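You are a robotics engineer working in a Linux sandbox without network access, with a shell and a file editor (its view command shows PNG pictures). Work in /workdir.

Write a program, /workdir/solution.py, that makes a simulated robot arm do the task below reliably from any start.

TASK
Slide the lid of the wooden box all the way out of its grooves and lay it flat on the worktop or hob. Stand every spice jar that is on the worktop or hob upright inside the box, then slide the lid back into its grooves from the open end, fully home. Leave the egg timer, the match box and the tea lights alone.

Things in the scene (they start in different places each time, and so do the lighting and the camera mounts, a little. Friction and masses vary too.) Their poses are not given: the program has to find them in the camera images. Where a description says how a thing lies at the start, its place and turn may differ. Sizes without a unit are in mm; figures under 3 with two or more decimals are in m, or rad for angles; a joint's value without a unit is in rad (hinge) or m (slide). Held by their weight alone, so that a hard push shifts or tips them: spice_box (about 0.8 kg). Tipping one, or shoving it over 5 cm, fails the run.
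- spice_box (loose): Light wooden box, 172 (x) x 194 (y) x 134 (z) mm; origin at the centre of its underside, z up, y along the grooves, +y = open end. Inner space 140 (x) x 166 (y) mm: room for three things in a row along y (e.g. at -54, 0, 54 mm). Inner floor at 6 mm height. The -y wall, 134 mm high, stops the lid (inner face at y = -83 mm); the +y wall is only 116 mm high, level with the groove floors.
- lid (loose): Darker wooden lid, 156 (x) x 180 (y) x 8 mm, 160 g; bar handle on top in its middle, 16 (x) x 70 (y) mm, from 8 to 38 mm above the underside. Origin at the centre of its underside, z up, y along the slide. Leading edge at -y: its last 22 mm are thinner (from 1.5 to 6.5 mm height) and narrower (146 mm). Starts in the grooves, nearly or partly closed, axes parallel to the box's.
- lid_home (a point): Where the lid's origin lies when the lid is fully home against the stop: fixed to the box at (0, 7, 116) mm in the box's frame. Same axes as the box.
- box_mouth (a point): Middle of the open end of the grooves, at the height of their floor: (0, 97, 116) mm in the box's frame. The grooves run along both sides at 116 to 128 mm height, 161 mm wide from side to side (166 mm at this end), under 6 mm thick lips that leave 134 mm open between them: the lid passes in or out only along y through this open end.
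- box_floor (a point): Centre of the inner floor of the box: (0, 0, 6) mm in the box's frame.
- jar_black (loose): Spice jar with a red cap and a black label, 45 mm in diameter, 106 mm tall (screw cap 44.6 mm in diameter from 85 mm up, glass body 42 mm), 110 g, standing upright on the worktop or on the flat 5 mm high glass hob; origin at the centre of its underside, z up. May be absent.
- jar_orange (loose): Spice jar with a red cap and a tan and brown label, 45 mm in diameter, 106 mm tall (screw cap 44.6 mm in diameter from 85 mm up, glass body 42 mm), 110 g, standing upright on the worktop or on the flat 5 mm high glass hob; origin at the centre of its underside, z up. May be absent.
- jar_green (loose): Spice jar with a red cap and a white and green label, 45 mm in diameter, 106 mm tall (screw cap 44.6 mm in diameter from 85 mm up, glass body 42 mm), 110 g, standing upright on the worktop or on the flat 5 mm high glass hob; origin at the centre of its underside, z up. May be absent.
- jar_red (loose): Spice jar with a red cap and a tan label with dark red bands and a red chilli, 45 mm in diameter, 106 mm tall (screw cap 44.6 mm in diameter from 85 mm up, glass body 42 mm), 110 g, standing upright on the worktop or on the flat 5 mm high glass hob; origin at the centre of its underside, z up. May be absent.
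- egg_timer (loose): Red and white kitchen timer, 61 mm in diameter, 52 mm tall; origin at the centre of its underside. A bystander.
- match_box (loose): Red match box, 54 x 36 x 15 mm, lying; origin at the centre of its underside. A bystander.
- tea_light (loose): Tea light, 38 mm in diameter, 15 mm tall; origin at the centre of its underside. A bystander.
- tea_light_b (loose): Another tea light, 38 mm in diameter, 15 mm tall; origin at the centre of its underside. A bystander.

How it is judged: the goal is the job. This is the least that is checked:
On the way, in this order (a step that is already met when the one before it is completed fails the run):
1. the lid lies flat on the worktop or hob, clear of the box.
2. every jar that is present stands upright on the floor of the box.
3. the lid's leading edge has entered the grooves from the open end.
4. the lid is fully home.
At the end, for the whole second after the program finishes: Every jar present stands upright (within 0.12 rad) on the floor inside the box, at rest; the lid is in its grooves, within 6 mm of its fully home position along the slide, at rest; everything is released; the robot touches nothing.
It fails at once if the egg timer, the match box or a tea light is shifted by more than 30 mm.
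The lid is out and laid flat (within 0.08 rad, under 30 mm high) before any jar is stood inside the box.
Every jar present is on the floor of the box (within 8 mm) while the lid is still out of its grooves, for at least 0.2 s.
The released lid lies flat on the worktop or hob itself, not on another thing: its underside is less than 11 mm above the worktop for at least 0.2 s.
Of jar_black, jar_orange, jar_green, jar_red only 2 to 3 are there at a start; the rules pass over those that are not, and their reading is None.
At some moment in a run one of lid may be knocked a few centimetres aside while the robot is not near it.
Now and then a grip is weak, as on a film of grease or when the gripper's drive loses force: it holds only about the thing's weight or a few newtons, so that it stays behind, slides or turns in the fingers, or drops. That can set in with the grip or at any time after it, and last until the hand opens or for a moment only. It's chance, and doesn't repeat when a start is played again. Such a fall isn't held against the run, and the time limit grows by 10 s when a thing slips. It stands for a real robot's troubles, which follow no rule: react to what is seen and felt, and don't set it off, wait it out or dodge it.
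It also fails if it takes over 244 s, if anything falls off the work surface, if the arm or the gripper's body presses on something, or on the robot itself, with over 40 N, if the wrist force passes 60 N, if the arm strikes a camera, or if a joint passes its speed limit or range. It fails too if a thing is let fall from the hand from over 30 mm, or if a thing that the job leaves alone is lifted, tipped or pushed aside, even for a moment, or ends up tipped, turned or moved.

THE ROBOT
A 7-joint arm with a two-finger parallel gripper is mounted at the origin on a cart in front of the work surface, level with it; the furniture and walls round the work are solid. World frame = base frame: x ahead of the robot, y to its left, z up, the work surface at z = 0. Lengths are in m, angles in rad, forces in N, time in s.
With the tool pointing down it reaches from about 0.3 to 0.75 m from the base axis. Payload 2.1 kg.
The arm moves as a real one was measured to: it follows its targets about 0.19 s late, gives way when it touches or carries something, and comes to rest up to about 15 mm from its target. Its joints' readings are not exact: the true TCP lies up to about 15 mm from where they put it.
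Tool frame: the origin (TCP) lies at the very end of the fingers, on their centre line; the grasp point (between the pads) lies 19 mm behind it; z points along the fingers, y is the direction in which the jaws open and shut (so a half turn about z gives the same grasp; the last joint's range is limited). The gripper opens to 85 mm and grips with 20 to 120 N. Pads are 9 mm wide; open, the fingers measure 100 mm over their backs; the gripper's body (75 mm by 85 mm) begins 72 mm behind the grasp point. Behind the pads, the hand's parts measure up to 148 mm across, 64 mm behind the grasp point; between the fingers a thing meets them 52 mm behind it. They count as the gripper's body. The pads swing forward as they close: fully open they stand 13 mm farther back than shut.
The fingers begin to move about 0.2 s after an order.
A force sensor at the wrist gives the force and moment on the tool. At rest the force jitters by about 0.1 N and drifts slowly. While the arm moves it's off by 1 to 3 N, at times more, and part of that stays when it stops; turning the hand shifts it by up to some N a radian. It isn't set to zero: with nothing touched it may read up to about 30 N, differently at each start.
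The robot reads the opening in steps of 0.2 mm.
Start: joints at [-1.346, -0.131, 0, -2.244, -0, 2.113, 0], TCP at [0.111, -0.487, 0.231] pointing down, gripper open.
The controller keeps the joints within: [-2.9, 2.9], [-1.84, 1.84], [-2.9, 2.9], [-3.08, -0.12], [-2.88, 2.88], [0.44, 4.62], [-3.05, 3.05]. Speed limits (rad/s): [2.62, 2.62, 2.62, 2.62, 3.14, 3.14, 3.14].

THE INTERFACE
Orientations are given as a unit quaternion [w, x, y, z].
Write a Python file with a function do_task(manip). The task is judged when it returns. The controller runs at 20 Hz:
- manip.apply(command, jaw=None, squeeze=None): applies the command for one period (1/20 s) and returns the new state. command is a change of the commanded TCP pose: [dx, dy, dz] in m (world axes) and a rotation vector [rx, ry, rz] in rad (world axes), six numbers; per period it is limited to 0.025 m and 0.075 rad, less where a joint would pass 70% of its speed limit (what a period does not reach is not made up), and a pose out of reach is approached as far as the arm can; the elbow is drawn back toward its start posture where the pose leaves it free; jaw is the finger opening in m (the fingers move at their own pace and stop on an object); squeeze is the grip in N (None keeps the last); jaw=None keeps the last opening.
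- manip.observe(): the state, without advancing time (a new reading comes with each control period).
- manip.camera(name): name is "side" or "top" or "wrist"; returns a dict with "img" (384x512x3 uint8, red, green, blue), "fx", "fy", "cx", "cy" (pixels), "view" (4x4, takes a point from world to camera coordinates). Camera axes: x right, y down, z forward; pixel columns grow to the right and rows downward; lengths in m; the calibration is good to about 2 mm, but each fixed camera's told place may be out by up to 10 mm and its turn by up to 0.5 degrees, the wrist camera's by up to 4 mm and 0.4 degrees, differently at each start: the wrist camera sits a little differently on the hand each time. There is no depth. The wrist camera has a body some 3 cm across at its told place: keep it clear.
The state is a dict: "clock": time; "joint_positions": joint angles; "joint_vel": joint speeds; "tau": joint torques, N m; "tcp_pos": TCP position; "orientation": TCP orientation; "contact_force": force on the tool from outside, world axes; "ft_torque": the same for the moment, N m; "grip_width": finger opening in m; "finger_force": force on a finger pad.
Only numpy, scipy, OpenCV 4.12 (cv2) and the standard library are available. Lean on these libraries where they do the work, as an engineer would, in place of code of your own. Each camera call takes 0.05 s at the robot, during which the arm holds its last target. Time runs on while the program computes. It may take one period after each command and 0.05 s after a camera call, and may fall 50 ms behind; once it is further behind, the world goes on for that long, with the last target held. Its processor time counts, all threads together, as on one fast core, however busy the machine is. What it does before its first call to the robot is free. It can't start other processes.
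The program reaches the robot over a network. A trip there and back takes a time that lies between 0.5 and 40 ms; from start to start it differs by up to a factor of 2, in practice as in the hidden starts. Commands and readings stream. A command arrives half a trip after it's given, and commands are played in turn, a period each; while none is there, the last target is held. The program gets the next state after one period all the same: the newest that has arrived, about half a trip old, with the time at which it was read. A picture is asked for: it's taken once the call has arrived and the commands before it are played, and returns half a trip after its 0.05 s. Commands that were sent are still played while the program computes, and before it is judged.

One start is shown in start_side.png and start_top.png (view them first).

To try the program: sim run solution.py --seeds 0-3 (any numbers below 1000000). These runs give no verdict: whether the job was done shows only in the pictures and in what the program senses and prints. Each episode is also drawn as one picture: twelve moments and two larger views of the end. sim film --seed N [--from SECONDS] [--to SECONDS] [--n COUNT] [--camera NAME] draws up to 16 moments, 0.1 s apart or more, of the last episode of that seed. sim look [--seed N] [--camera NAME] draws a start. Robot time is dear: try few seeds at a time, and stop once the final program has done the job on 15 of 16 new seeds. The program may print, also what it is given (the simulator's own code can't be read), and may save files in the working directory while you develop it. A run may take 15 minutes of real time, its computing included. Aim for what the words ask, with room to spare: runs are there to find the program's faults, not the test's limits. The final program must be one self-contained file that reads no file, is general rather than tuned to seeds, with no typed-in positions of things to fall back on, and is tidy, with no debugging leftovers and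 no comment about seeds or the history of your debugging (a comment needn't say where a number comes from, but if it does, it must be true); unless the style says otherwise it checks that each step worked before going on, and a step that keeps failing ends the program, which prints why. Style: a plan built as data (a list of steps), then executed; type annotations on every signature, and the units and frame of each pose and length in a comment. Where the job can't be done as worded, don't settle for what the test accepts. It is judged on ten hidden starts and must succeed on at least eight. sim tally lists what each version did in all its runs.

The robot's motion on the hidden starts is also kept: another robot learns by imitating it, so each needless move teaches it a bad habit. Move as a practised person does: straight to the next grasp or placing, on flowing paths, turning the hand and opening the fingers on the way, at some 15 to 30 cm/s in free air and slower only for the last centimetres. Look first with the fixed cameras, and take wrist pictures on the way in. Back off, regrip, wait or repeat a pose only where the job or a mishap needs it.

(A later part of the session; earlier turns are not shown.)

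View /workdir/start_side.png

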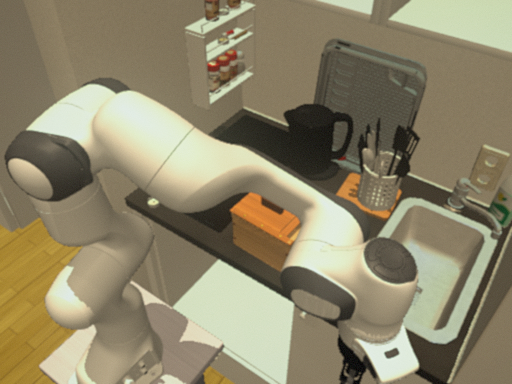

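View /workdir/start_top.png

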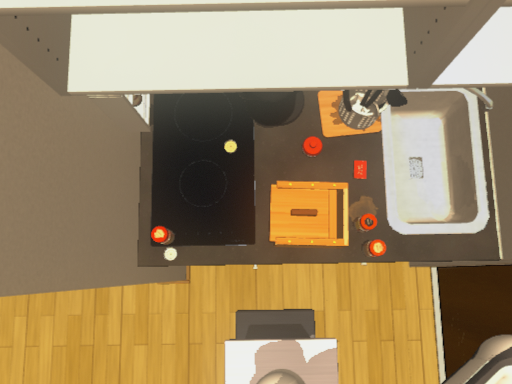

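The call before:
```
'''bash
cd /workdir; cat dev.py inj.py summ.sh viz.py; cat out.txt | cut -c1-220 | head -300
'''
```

```text
import sys, pickle, time, traceback, types, numpy as np
S=types.ModuleType('sol'); sys.modules['sol']=S
exec(compile(open('/workdir/part1.py').read()+open('/workdir/part2.py').read()+open('/workdir/part3.py').read(),'sol','exec'),S.__dict__)
np.set_printoptions(precision=1,suppress=True,linewidth=200)
def p6(T): return np.r_[T[:3,3],S.Rotation.from_matrix(T[:3,:3]).as_rotvec()]*1000
INJECT=None
class M:
    def __init__(s,m): s.m=m; s.log=[]; s.pics=[]; s.job=None; s.inject=INJECT; s.fake=0; s.step=None
    def observe(s): return s.m.observe()
    def camera(s,n):
        c=s.m.camera(n); s.pics.append((n,len(s.log),c)); return c
    def apply(s,c,jaw=None,squeeze=None):
        if s.inject and s.job and s.inject(s): jaw=.07; s.fake=6; s.inject=None; print(s.log[-1][0]['clock'],'INJECT',s.job.arm.pose[:3,3]*1000)
        elif s.fake>0: s.fake-=1; jaw=.07
        st=s.m.apply(c,jaw=jaw,squeeze=squeeze); a=s.job.arm if s.job else None
        s.log.append((st,c,jaw,a and (a.goal-a.to_go),a and a.command.copy(),a and a.force_zero.copy(),a and a.skew)); return st
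def do_task(manip):
    m=M(manip); fits=[]; marks=[]
    def DBG(k,*a):
        t=round(manip.observe()['clock'],2)
        if k=='step': m.job=a[1]; m.step=a[0]; marks.append((len(m.log),a[0])); print(t,'==',a[0])
        elif isinstance(a[0],S.View):
            v,model,fit,g=a[:4]; fits.append((k,t,v.image,v.intrinsics,v.world_in_camera,None if v.hidden is None else v.hidden.copy(),model.__name__,fit.pose,g))
            print(t,'  ',k,p6(fit.pose),'d',p6(S.relative(g,fit.pose)),round(fit.support,2),fit.count,*[p6(x) for x in a[4:]])
        else: print(t,'  ',k,*[np.round(x*1000,1) if isinstance(x,(float,np.ndarray)) else x for x in a])
    S.DBG=DBG
    try: S.do_task(m)
    except BaseException as e: print(traceback.format_exc()[-1500:])
    w=[l[0]['clock'] for l in m.log if l[2]==0 and 3<l[0]['finger_force']<33]
    if w: print('WEAK',np.round(w[0],2),np.round(w[-1],2),len(w),[round(l[0]['finger_force']) for l in m.log if l[0]['clock'] in w[::4]][:12])
    name=f"r_{time.time_ns()%10**12//10**5}"
    print('END',m.log[-1][0]['clock'],name)
    pickle.dump((m.log,m.pics,fits,marks),open(f"/workdir/data/{name}.pkl","wb"))
exec(open('/workdir/dev.py').read())
_y=np.random.default_rng().uniform(0.06,0.22)
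def INJECT(s):
    j=s.job
    return s.step=='stand it in the box' and j.arm.pose[2,3]>0.2 and abs(S.relative(j.box,j.arm.pose)[1,3])<_y
grep 'seed.*: \|peaks\|Done\|Gave\|WEAK\|END\|the box, \|stowing\|Error\|File\|stop ' ${1:-out.txt} | grep -v '== ' | sed 's/(forces.*limit)//' | cut -c1-170
import sys,pickle,cv2,numpy as np,types,os
S=types.ModuleType('sol'); sys.modules['sol']=S
exec(compile(open('part1.py').read()+open('part2.py').read()+open('part3.py').read(),'sol','exec'),S.__dict__)
np.set_printoptions(precision=1,suppress=True,linewidth=220)
def load(n): return pickle.load(open(f'data/{n}.pkl','rb'))
def draw(f,sc=1.25):
    k,t,img,K,V,h,mn,pose,g=f; v=S.View(img,K,V,h); im=img[:,:,::-1].copy()
    if h is not None: im[h>0]=im[h>0]//2+np.array([60,0,0],'u1')
    im=cv2.resize(im,None,fx=sc,fy=sc,interpolation=cv2.INTER_CUBIC)
    for P,c in((g,(255,0,255)),(pose,(0,255,0))):
        s=getattr(S,mn)(S.transform(np.linalg.inv(P),v.eye)); px=v.project(S.transform(P,s[:,:3]))
        for p in px[v.shows(px)]: cv2.circle(im,tuple(((p+.5)*sc).astype(int)),1,c,-1)
    cv2.putText(im,f'{k} {t}',(5,20),0,.7,(255,255,0),2); return im
def sheet(ims,n=3):
    ims=ims+[ims[0]*0]*(-len(ims)%n); cv2.imwrite('pics/v.png',np.vstack([np.hstack(ims[i:i+n]) for i in range(0,len(ims),n)]))
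if __name__=='__main__':
    log,pics,fits,marks=load(sys.argv[1]); a,b=float(sys.argv[3]),float(sys.argv[4])
    if sys.argv[2]=='f': sheet([draw(f) for f in fits if a<=f[1]<=b and (len(sys.argv)<6 or any(f[0].startswith(x) for x in sys.argv[5:]))])
    else:
        for st,c,jaw,ref,cmd,fz,sk in log[::int(sys.argv[5]) if len(sys.argv)>5 else 1]:
            if a<=st['clock']<=b:
                x=S.to_coordinates(S.make_pose(st['tcp_pos'],S.Rotation.from_quat(st['orientation'],scalar_first=True).as_rotvec())@sk)
                print(f"{st['clock']:.2f}",(x*1000).round().astype(int),'e',((x-ref)*1000).round().astype(int),'F',st['contact_force']-fz,f"w {st['grip_width']*1000:.1f} ff {st['finger_force']:.0f}")
seed 23: ran (26.87 s)
  peaks (forces smoothed over 0.04 s; joint_speed as a share of its limit): {'wrist_N': 5.11, 'joint_speed': 0.38}
  printed:
    0.11 == reach for the lid
    2.61    box [ 505.  -116.7    5.7  -13.4    4.8 -139.8] d [  7.3  -4.    5.7 -13.7   3.7  30.6] 0.97 147
    2.61    lid [ 513.9  -62.5  121.2   -0.    -0.  -170. ] d [-0.  -1.3 -0.   0.  -0.   0.4] 0.83 19 [ -0.   52.6 116.    0.   -0.    0.4]
    2.97    box [ 505.3 -113.6    4.4   -1.5   -2.5 -170.3] d [ 0.2  0.8 -0.8 -1.3 -2.6  0.1] 0.96 116
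    2.97    lid [ 513.9  -61.   120.3   -0.    -0.  -169.8] d [ 0.1  0.4  0.   0.  -0.   0.6] 0.81 26 [  0.1  53.  116.    0.   -0.    0.6]
    3.72 == grip the handle
    4.22 == slide the lid out
    5.72    lid_in_hand [ 539.1   86.5  123.2    1.6   -4.4 -164.1] d [0.1 1.8 1.8 0.3 0.  3.8] 1.0 93 [ -0.1 202.7 118.9   2.   -4.3   6.3]
    5.72 == lay the lid down
    5.72    park [  22.   541.3  108.4 -164.1]
    7.12    touch 0.9
    7.47 == grasp it
    8.78    jar [472.6 311.2  10.2   0.   -0.    0. ] d [ 0.5  5.3  0.8  0.  -0.   0. ] 0.88 35
    9.32    jar [471.3 311.5  10.3   0.   -0.   -0. ] d [-1.3  0.3  0.1  0.  -0.  -0. ] 0.88 35
    10.28 == stand it in the box
    11.725 INJECT [504.7  72.8 235.4]
    stowing jar 1, stand it in the box: it is not between the fingers
    12.03 == find it again
    12.93    jar [498.   21.1   9.    0.   -0.    0. ] d [-13.8  23.2   0.7   0.   -0.    0. ] 0.25 10
    stowing jar 1, find it again: the jar no longer stands on the worktop
    14.23 == find it again
    15.69    jar [503.7  20.1  10.1   0.   -0.    0. ] d [-8.1 22.2  1.8  0.  -0.   0. ] 0.25 10
    stowing jar 1, find it again: the jar no longer stands on the worktop
    16.99 == find it again
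    18.44    jar [503.2  20.3  10.    0.   -0.   -0. ] d [-8.5 22.5  1.7  0.  -0.  -0. ] 0.28 11
    stowing jar 1, find it again: the jar no longer stands on the worktop
    19.75 == find it again
    21.2    jar [503.2  20.5   9.2   0.   -0.   -0. ] d [-8.6 22.6  0.9  0.  -0.  -0. ] 0.25 10
    stowing jar 1, find it again: the jar no longer stands on the worktop
    22.51 == find it again
    23.96    jar [503.5  19.8  10.    0.   -0.   -0. ] d [-8.3 21.9  1.7  0.  -0.  -0. ] 0.3 12
    stowing jar 1, find it again: the jar no longer stands on the worktop
    Gave up: stowing jar 1 failed 6 times.
    END 25.5667 r_4353551
seed 24: ran (67.66 s, 0.12 s of it while the program computed)
  peaks (forces smoothed over 0.04 s; joint_speed as a share of its limit): {'wrist_N': 50.79, 'joint_speed': 0.4}
  printed:
    0.11 == reach for the lid
    2.66    box [ 483.9 -100.5    6.   -19.5   -0.7   -4.8] d [ 16.  -24.3   6.  -19.5  -1.   23.4] 0.97 131
    2.66    lid [483.9 -57.8 121.    0.   -0.  -27.8] d [ 0.2 -0.7  0.  -0.  -0.   0.4] 0.8 20 [  0.2  39.1 116.   -0.   -0.    0.4]
    3.01    box [482.9 -95.9   4.6  -0.3  -2.1 -27.6] d [ 0.3  1.  -0.4 -0.3 -2.1  0.6] 0.85 90
    3.01    lid [483.8 -56.7 120.5   0.   -0.  -26.5] d [ 0.3  0.   0.   0.  -0.   1.7] 0.82 28 [  0.3  39.1 116.    0.   -0.    1.7]
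    3.76 == grip the handle
    4.26 == slide the lid out
    5.86    lid_in_hand [487.4 105.6 123.5 -15.5  -6.7 -28.8] d [  0.8   1.5   0.1 -14.4  -0.   -3.3] 0.91 83 [ -0.7 201.4 118.9 -15.4  -6.9  -0.6]
    5.86 == lay the lid down
    5.86    park [ 22.5 498.9 125.  -28.8]
    7.31    touch -1.0
    7.66 == grasp it
    8.82    jar [567.5 288.    9.7   0.    0.    0. ] d [5.  4.9 0.2 0.  0.  0. ] 0.9 35
    9.37    jar [566.6 288.5   8.6   0.   -0.    0. ] d [-1.   0.5 -1.1  0.  -0.   0. ] 0.8 32
    10.32 == stand it in the box
    11.9667 INJECT [503.1   2.2 237.7]
    12.17    jar [494.9 -28.7 167.6  14.5  -0.2 -11.6] d [ 1.8  0.1  3.7 -0.   0.  -0. ] 0.93 37
    12.17    box [483.5 -95.9   4.3  -0.5  -0.4 -29.1] d [ 1.1 -0.1 -0.3 -0.5 -0.4 -0.9] 0.82 117
    stowing jar 1, stand it in the box: it is not between the fingers
    12.27 == find it again
    12.82    jar [457.5 -53.4   6.2   0.   -0.    0. ] d [-33.4 -12.1  -2.1   0.   -0.    0. ] 0.33 13
    14.07 == grasp it
    14.97    jar [438.9 -34.1   8.1  -0.   -0.    0. ] d [ 0.2  1.2  3.9 -0.  -0.   0. ] 0.68 27
    15.53    jar [438.6 -32.5   7.2  -0.    0.    0. ] d [-0.2  1.6 -0.9 -0.   0.   0. ] 0.65 26
    17.12 == stand it in the box
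    stowing jar 1, stand it in the box: it is not between the fingers
    17.18 == find it again
    18.57    jar [422.8 -40.6   8.    0.    0.    0. ] d [-10.8  -1.4  -0.3   0.    0.    0. ] 0.3 12
    19.78 == grasp it
    20.73    jar [491.  -30.7   5.9  -0.   -0.    0. ] d [ 1.4  2.7  1.6 -0.  -0.   0. ] 0.65 26
    21.28    jar [489.9 -30.5   7.8  -0.    0.   -0. ] d [-1.1  0.2  1.9 -0.   0.  -0. ] 0.88 35
    22.18 == stand it in the box
    23.08    jar [495.2 -35.6 151.4 -18.2 -28.7  -2.6] d [1.3 2.3 3.8 0.  0.  0. ] 0.85 34
    23.08    box [493.7 -86.4   4.9   0.1  -0.1 -68.5] d [  9.9   9.7   0.6   0.1  -0.1 -39.4] 0.8 132
    24.53    touch -0.9
    24.78 == check that it stands
    25.44    jar [507.1 -35.6   9.1   0.    0.  -68.5] d [-0.   1.6 -1.8  0.   0.  -0. ] 0.88 35
    25.44 == grasp it
    26.99    jar [456.1 313.7  10.8  -0.   -0.   -0. ] d [ 5.4  5.3  1.3 -0.  -0.  -0. ] 1.0 40
    27.54    jar [455.  314.1  11.   -0.   -0.    0. ] d [-1.1  0.4  0.3 -0.  -0.   0. ] 0.97 39
    28.49 == stand it in the box
    30.59    jar [473.9 -70.3 165.1  18.4 -11.1 282.1] d [-0.5 -2.   1.6 -0.   0.  -0. ] 0.93 37
    30.59    box [493.4 -87.5   5.1   0.4  -0.6 -73.5] d [-0.2 -1.1  0.2  0.4 -0.6 -5.1] 0.91 183
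    31.99    touch 0.7
    32.24 == check that it stands
    32.9    jar [482.5 -87.5  11.5  -0.    0.  -73.5] d [-0.7 -0.8  0.5 -0.   0.   0. ] 0.97 39
    32.9 == grasp it
    33.9    jar [ 407.7 -278.3    3.4    0.    -0.     0. ] d [-3.2 -0.6 -1.1  0.  -0.   0. ] 0.93 37
    34.45    jar [ 407.5 -277.2    3.5   -0.     0.     0. ] d [-0.2  1.2  0.1 -0.   0.   0. ] 0.9 36
    35.4 == stand it in the box
    36.71    jar [ 486.3 -151.   165.5   -1.3  -30.6    8.7] d [-0.8  2.1  1.5  0.   0.   0. ] 0.88 35
    36.71    box [491.  -89.1   4.5  -1.8  -0.2 -71.2] d [-2.2 -1.7 -0.6 -1.8 -0.2  2.3] 0.74 99
    38.11    touch -0.6
    38.36 == check that it stands
    39.01    jar [ 496.5 -142.9    9.1   -0.    -0.   -71.2] d [-0.7 -3.5 -1.5 -0.  -0.  -0. ] 0.97 28
    39.01 == glance at it
    39.06    lid [499.7 135.8   9.7   0.7   0.8 -50.6] d [ -2.9  10.    0.2   0.7   0.9 -21.3] 0.33 53
    39.06    lid [447.4 139.3   9.3   2.6   1.5 -68.8] d [-0.   0.3 -0.3  2.5  1.5  1.7] 1.0 163
    39.06 == reach for the lid
    40.11    box [495.4 -84.9   5.5  -0.3  -0.6 -68.9] d [ 4.1  4.3  0.9 -0.3 -0.6  2.3] 0.95 89
    40.42    lid [445.7 145.9   8.6  11.6  -5.1 -88.9] d [ -2.1   6.5  -1.   11.8  -4.7 -20.2] 0.97 117
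    41.07    lid [445.  148.    8.5   8.4   2.7 -86.2] d [-0.9  2.  -0.1  8.2  3.1  2.7] 0.89 101
    41.97 == grip the handle
    42.47 == bring the lid to the mouth
    42.87    park [ 51.  498.9 150.  -85.4]
    closing the box, bring the lid to the mouth: it is not between the fingers
    42.97 == find the lid again
    43.87    lid [451.9 146.   10.1   8.2  -8.4 -96.4] d [ 3.7 -0.9 -0.4  8.6 -8.  -2.5] 0.97 147
    43.87 == reach for the lid
    44.02    lid [452.  146.   10.    8.9  -7.8 -96.5] d [ 0.1 -0.  -0.   9.3 -7.4 -0.1] 0.94 143
    44.67    lid [450.6 147.7   8.8   9.    0.3 -93.8] d [-1.6  1.5 -1.2  9.   0.7  2.7] 0.9 110
    45.52 == grip the handle
    46.02 == bring the lid to the mouth
    47.23    lid_in_hand [507.5 120.  123.7   1.1 -14.2 -72.2] d [ 0.9  1.6 -1.7  3.6 -0.2  3.9] 0.93 85 [ -2.  205.2 118.3   1.6 -14.2  -3.3]
    48.08 == enter the grooves
    closing the box, enter the grooves: the lid caught at the mouth
    49.67 == bring the lid to the mouth
    50.02    lid_in_hand [508.5 120.2 125.5   5.5  -0.5 -66.9] d [ 0.   0.  -0.1 -0.6 -0.   0.1] 0.95 86 [ -1.  205.5 120.    5.5  -0.3   2.1]
    50.27 == enter the grooves
    52.02    park [ 16.3 508.9 135.  -70.8]
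    53.52    touch -2.2
    55.38    box [494.3 -96.4   5.1  -0.9  -0.4  -9.6] d [ -0.2 -11.6  -0.4  -0.9  -0.4  59.3] 0.77 148
    closing the box, enter the grooves: the lid caught at the mouth
    55.38 == reach for the lid
    56.08    box [495.9 -94.4   4.3  -0.1  -0.4  -7.3] d [ 1.6  1.9 -0.8 -0.1 -0.4  2.3] 0.99 92
    56.43    lid [515.4 132.1  10.5   6.8  -3.  -76.2] d [ 2.9 -3.3  0.   6.9 -2.8 -5. ] 1.0 134
    57.08    lid [514.4 133.9   9.8   7.2  -3.8 -73.6] d [-1.1  1.7 -0.7  7.4 -3.5  2.7] 1.0 125
    57.68 == grip the handle
    58.18 == bring the lid to the mouth
    59.33    lid_in_hand [500.5 111.1 121.6  -7.5 -11.3  -7.5] d [ 0.9  0.6 -0.3 -1.7 -0.1  3.6] 0.92 85 [  3.2 205.6 117.3  -7.5 -11.3  -0.2]
    59.98 == enter the grooves
    closing the box, enter the grooves: the lid caught at the mouth
    61.43 == bring the lid to the mouth
    61.79    lid_in_hand [495.9 110.8 122.4   5.1  -0.9  -4.3] d [ 0.   0.  -0.  -0.5  0.1 -0.1] 0.91 84 [ -1.4 205.2 118.1   5.1  -0.8   3. ]
    62.04 == enter the grooves
    63.24    box [495.8 -94.    4.2  -0.2  -0.4  -9.3] d [ 0.   0.4 -0.1 -0.2 -0.4 -2. ] 1.0 40
    63.24 == push the lid home
    64.99    stop [ -1.6   3.6 118.3]
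    65.34 == check that it is home
    66.24    box [ 493.5 -101.     4.6    0.2   -0.5   -8.5] d [-2.2 -7.1  0.4  0.2 -0.5  0.8] 0.87 156
    66.24    lid [493.6 -93.5 120.6  -0.   -0.   -7.7] d [ 0.1 -3.2 -0.   0.  -0.   0.8] 1.0 18 [  0.1   7.5 116.    0.   -0.    0.8]
    Done: 3 jars stand in the box and the lid is home.
    WEAK 16.82 42.77 12 [22, 24, 19]
    END 66.1917 r_5325423
seed 25: ran (42.93 s, 0.06 s of it while the program computed)
  peaks (forces smoothed over 0.04 s; joint_speed as a share of its limit): {'wrist_N': 8.24, 'joint_speed': 0.24}
  printed:
    0.17 == reach for the lid
    2.67    box [ 530.3 -101.5    6.1  -15.9   -0.7  -51.3] d [ 16.2  -9.4   6.1 -15.8  -1.3  22.7] 0.98 168
    2.67    lid [531.4 -78.7 121.8  -0.   -0.  -73.5] d [ 0.  -2.  -0.  -0.  -0.   0.4] 1.0 17 [  0.   20.1 116.   -0.   -0.    0.4]
    3.02    box [530.3 -98.7   5.1  -3.4  -0.  -74.2] d [ 0.4 -0.  -0.8 -3.4 -0.1 -0.3] 0.92 133
    3.02    lid [531.9 -77.  121.   -0.   -0.  -73.2] d [ 0.1  1.   0.   0.  -0.   0.8] 0.83 19 [  0.1  21.1 116.    0.   -0.    0.8]
    3.77 == grip the handle
    4.27 == slide the lid out
    6.03    lid_in_hand [546.  105.  123.4  -2.9  -4.5 -69.2] d [ 0.8  2.7  0.8 -3.8 -0.1  2.4] 1.0 93 [  0.7 203.6 118.4  -2.8  -4.6   4.7]
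    6.03 == lay the lid down
    6.03    park [ 18.5 550.4 123.  -69.2]
    7.42    touch -0.3
    7.78 == grasp it
    8.97    jar [563.2 321.5  11.1  -0.   -0.    0. ] d [ 5.7  8.1  1.1 -0.  -0.   0. ] 0.93 37
    9.53    jar [562.3 321.7  11.2  -0.   -0.    0. ] d [-0.9  0.2  0.1 -0.  -0.   0. ] 0.9 36
    10.47 == stand it in the box
    12.075 INJECT [547.   39.5 237.5]
    stowing jar 1, stand it in the box: it is not between the fingers
    12.38 == find it again
    13.12    jar [516.4 -39.8  13.3  -0.    0.   -0. ] d [-23.9  -7.1   4.3  -0.    0.   -0. ] 0.82 33
    13.12 == grasp it
    13.43    jar [510.2 -53.6  12.7   0.   -0.   -0. ] d [ -6.2 -13.8  -0.5   0.   -0.   -0. ] 0.95 38
    13.98    jar [505.6 -55.3  12.1   0.   -0.   -0. ] d [-4.6 -1.7 -0.6  0.  -0.  -0. ] 0.82 33
    15.18 == stand it in the box
    16.23    jar [523.5 -42.7 164.5  13.6 -13.9  10. ] d [ 2.6  4.6  1.   0.   0.  -0. ] 0.75 30
    16.23    box [531.1 -97.4   5.3   0.   -0.9 -72.1] d [ 0.7  0.6  0.3  0.1 -0.9  1.8] 0.78 137
    17.58    touch 0.2
    17.83 == check that it stands
    18.44    jar [547.  -49.5  10.4   0.    0.  -72.1] d [ 2.5 -1.1 -0.8  0.   0.   0. ] 0.82 33
    18.44 == grasp it
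    20.19    jar [469.5 325.2   9.6   0.   -0.   -0. ] d [ 4.4  9.6 -0.4  0.  -0.  -0. ] 1.0 40
    20.74    jar [468.3 326.1   9.    0.   -0.   -0. ] d [-1.2  0.9 -0.6  0.  -0.  -0. ] 1.0 40
    21.69 == stand it in the box
    23.9    jar [510.7 -81.5 166.   17.2 -12.9 186.7] d [-0.4 -1.9  1.3 -0.   0.   0. ] 0.97 39
    23.9    box [530.6 -98.    5.5   0.2  -0.7 -72.5] d [-0.4 -0.6  0.2  0.2 -0.7 -0.4] 0.79 162
    25.4    touch -1.6
    25.65 == check that it stands
    26.3    jar [517.2 -97.4  10.1   0.   -0.  -72.5] d [-3.3 -0.3 -1.4  0.  -0.   0. ] 0.95 38
    26.3 == grasp it
    27.35    jar [ 439.9 -299.9    4.6   -0.    -0.     0. ] d [-5.8 -0.8 -0.4 -0.  -0.   0. ] 0.97 39
    27.91    jar [ 439.6 -298.6    4.    -0.     0.     0. ] d [-0.3  1.3 -0.5 -0.   0.   0. ] 1.0 40
    28.86 == stand it in the box
    30.16    jar [ 524.4 -159.   166.     4.3  -29.4    8.7] d [-0.   2.1  1.7 -0.   0.   0. ] 0.93 37
    30.16    box [ 528.3 -100.     5.1   -2.8   -0.5  -70.6] d [-2.  -2.1 -0.4 -2.7 -0.6  1.9] 0.86 120
    31.56    touch -0.8
    31.81 == check that it stands
    32.46    jar [ 533.  -152.8    9.     0.     0.   -70.6] d [-1.5 -2.6 -2.3  0.   0.  -0. ] 0.9 26
    32.46 == glance at it
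    32.52    lid [552.  115.7   9.1  -0.5   3.9 -75.3] d [-1.2 -7.8 -0.9 -0.6  3.9 -6.9] 1.0 163
    32.52 == reach for the lid
    33.52    box [532.6 -95.7   4.6  -0.1  -1.  -67.6] d [ 4.1  4.3 -0.7 -0.1 -1.   3. ] 0.88 88
    33.82    lid [557.4 120.6   9.9   0.4  -3.2 -75.8] d [ 5.1  5.2 -0.1  0.5 -3.2 -0.5] 1.0 135
    34.47    lid [556.7 122.    9.9   6.9  -3.2 -73.4] d [-0.9  1.4 -0.1  7.  -2.9  2.3] 1.0 125
    35.17 == grip the handle
    35.67 == bring the lid to the mouth
    36.88    lid_in_hand [549.8 109.3 123.2  10.5  -6.8 -65.2] d [ 0.7  1.3 -0.7 12.  -0.2  5.6] 1.0 93 [  3.4 205.7 118.6  10.8  -6.5   2.4]
    37.42 == enter the grooves
    38.62    box [532.7 -94.6   4.4  -0.1  -0.5 -69. ] d [ 0.1  1.2 -0.2 -0.1 -0.5 -1.4] 1.0 44
    38.62 == push the lid home
    40.38    stop [ -1.8   5.  119. ]
    40.73 == check that it is home
    41.62    box [530.2 -98.8   4.8  -0.3  -0.2 -73.4] d [-2.1 -4.4  0.4 -0.3 -0.2 -4.3] 0.94 170
    41.62    lid [530.8 -91.7 120.8  -0.   -0.  -72.5] d [ 0.1 -2.3 -0.  -0.  -0.   0.9] 0.95 18 [  0.1   7.1 116.   -0.   -0.    0.9]
    Done: 3 jars stand in the box and the lid is home.
    END 41.575 r_4775558
seed 26: ran (27.74 s, 0.05 s of it while the program computed)
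  peaks (forces smoothed over 0.04 s; joint_speed as a share of its limit): {'wrist_N': 4.74, 'joint_speed': 0.38}
  printed:
    0.16 == reach for the lid
    2.76    box [ 538.3 -117.7    8.2  -17.3  -13.4   56.8] d [ 21.2 -16.7   8.2 -17.5 -13.2  27.8] 0.63 97
    2.76    lid [532.  -78.7 122.8  -0.   -0.   29.1] d [-0.9 -2.5 -0.   0.   0.   0.1] 0.88 22 [ -0.9  36.3 116.    0.    0.    0.1]
    3.11    box [ 533.5 -116.1    4.2   -4.2    0.8   28. ] d [-0.5 -1.2 -2.6 -4.2  0.9 -1. ] 0.98 122
    3.11    lid [532.7 -76.4 120.   -0.   -0.   29.7] d [ 0.1  2.5  0.   0.  -0.   0.7] 0.86 30 [  0.1  38.8 116.    0.   -0.    0.7]
    3.86 == grip the handle
    4.36 == slide the lid out
    5.96    lid_in_hand [525.5  86.1 126.    0.1 -10.4  31.6] d [0.1 1.2 1.8 0.4 0.1 0.5] 1.0 93 [ -2.4 201.4 122.   -0.  -10.4   2.5]
    5.96 == lay the lid down
    5.96    park [ 18.8 522.  101.4  31.6]
    7.11    touch 1.3
    7.46 == grasp it
    8.72    jar [482.4 306.6   8.9   0.    0.    0. ] d [ 0.1 11.3 -0.1  0.   0.   0. ] 0.72 29
    9.27    jar [483.3 302.9   7.3  -0.    0.    0. ] d [ 0.9 -3.6 -1.6 -0.   0.   0. ] 0.95 38
    10.22 == stand it in the box
    11.7167 INJECT [523.5  50.8 234.9]
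    stowing jar 1, stand it in the box: it is not between the fingers
    12.02 == find it again
    12.87    jar [505.2 -30.9   9.2  -0.   -0.   -0. ] d [-25.3  -6.4   1.2  -0.   -0.   -0. ] 0.15 6
    stowing jar 1, find it again: the jar no longer stands on the worktop
    14.32 == find it again
    15.82    jar [531.5  -0.1   7.7  -0.    0.    0. ] d [ 1.  24.5 -0.3 -0.   0.   0. ] 0.2 8
    stowing jar 1, find it again: the jar no longer stands on the worktop
    17.27 == find it again
    18.77    jar [530.1  15.    7.7   0.    0.    0. ] d [-0.4 39.6 -0.3  0.   0.   0. ] 0.17 7
    stowing jar 1, find it again: the jar no longer stands on the worktop
    20.23 == find it again
    21.73    jar [530.5  15.    8.5   0.    0.    0. ] d [-0.  39.6  0.5  0.   0.   0. ] 0.17 7
    stowing jar 1, find it again: the jar no longer stands on the worktop
    23.18 == find it again
    24.68    jar [530.3  15.4   7.9   0.    0.    0. ] d [-0.2 39.9 -0.1  0.   0.   0. ] 0.2 8
    stowing jar 1, find it again: the jar no longer stands on the worktop
    Gave up: stowing jar 1 failed 6 times.
    END 26.4417 r_4421276
seed 23 drawn, picture: /workdir/pics/film_62_23.png
seed 24 drawn, picture: /workdir/pics/film_62_24.png
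seed 25 drawn, picture: /workdir/pics/film_62_25.png
seed 26 drawn, picture: /workdir/pics/film_62_26.png
4 run
```

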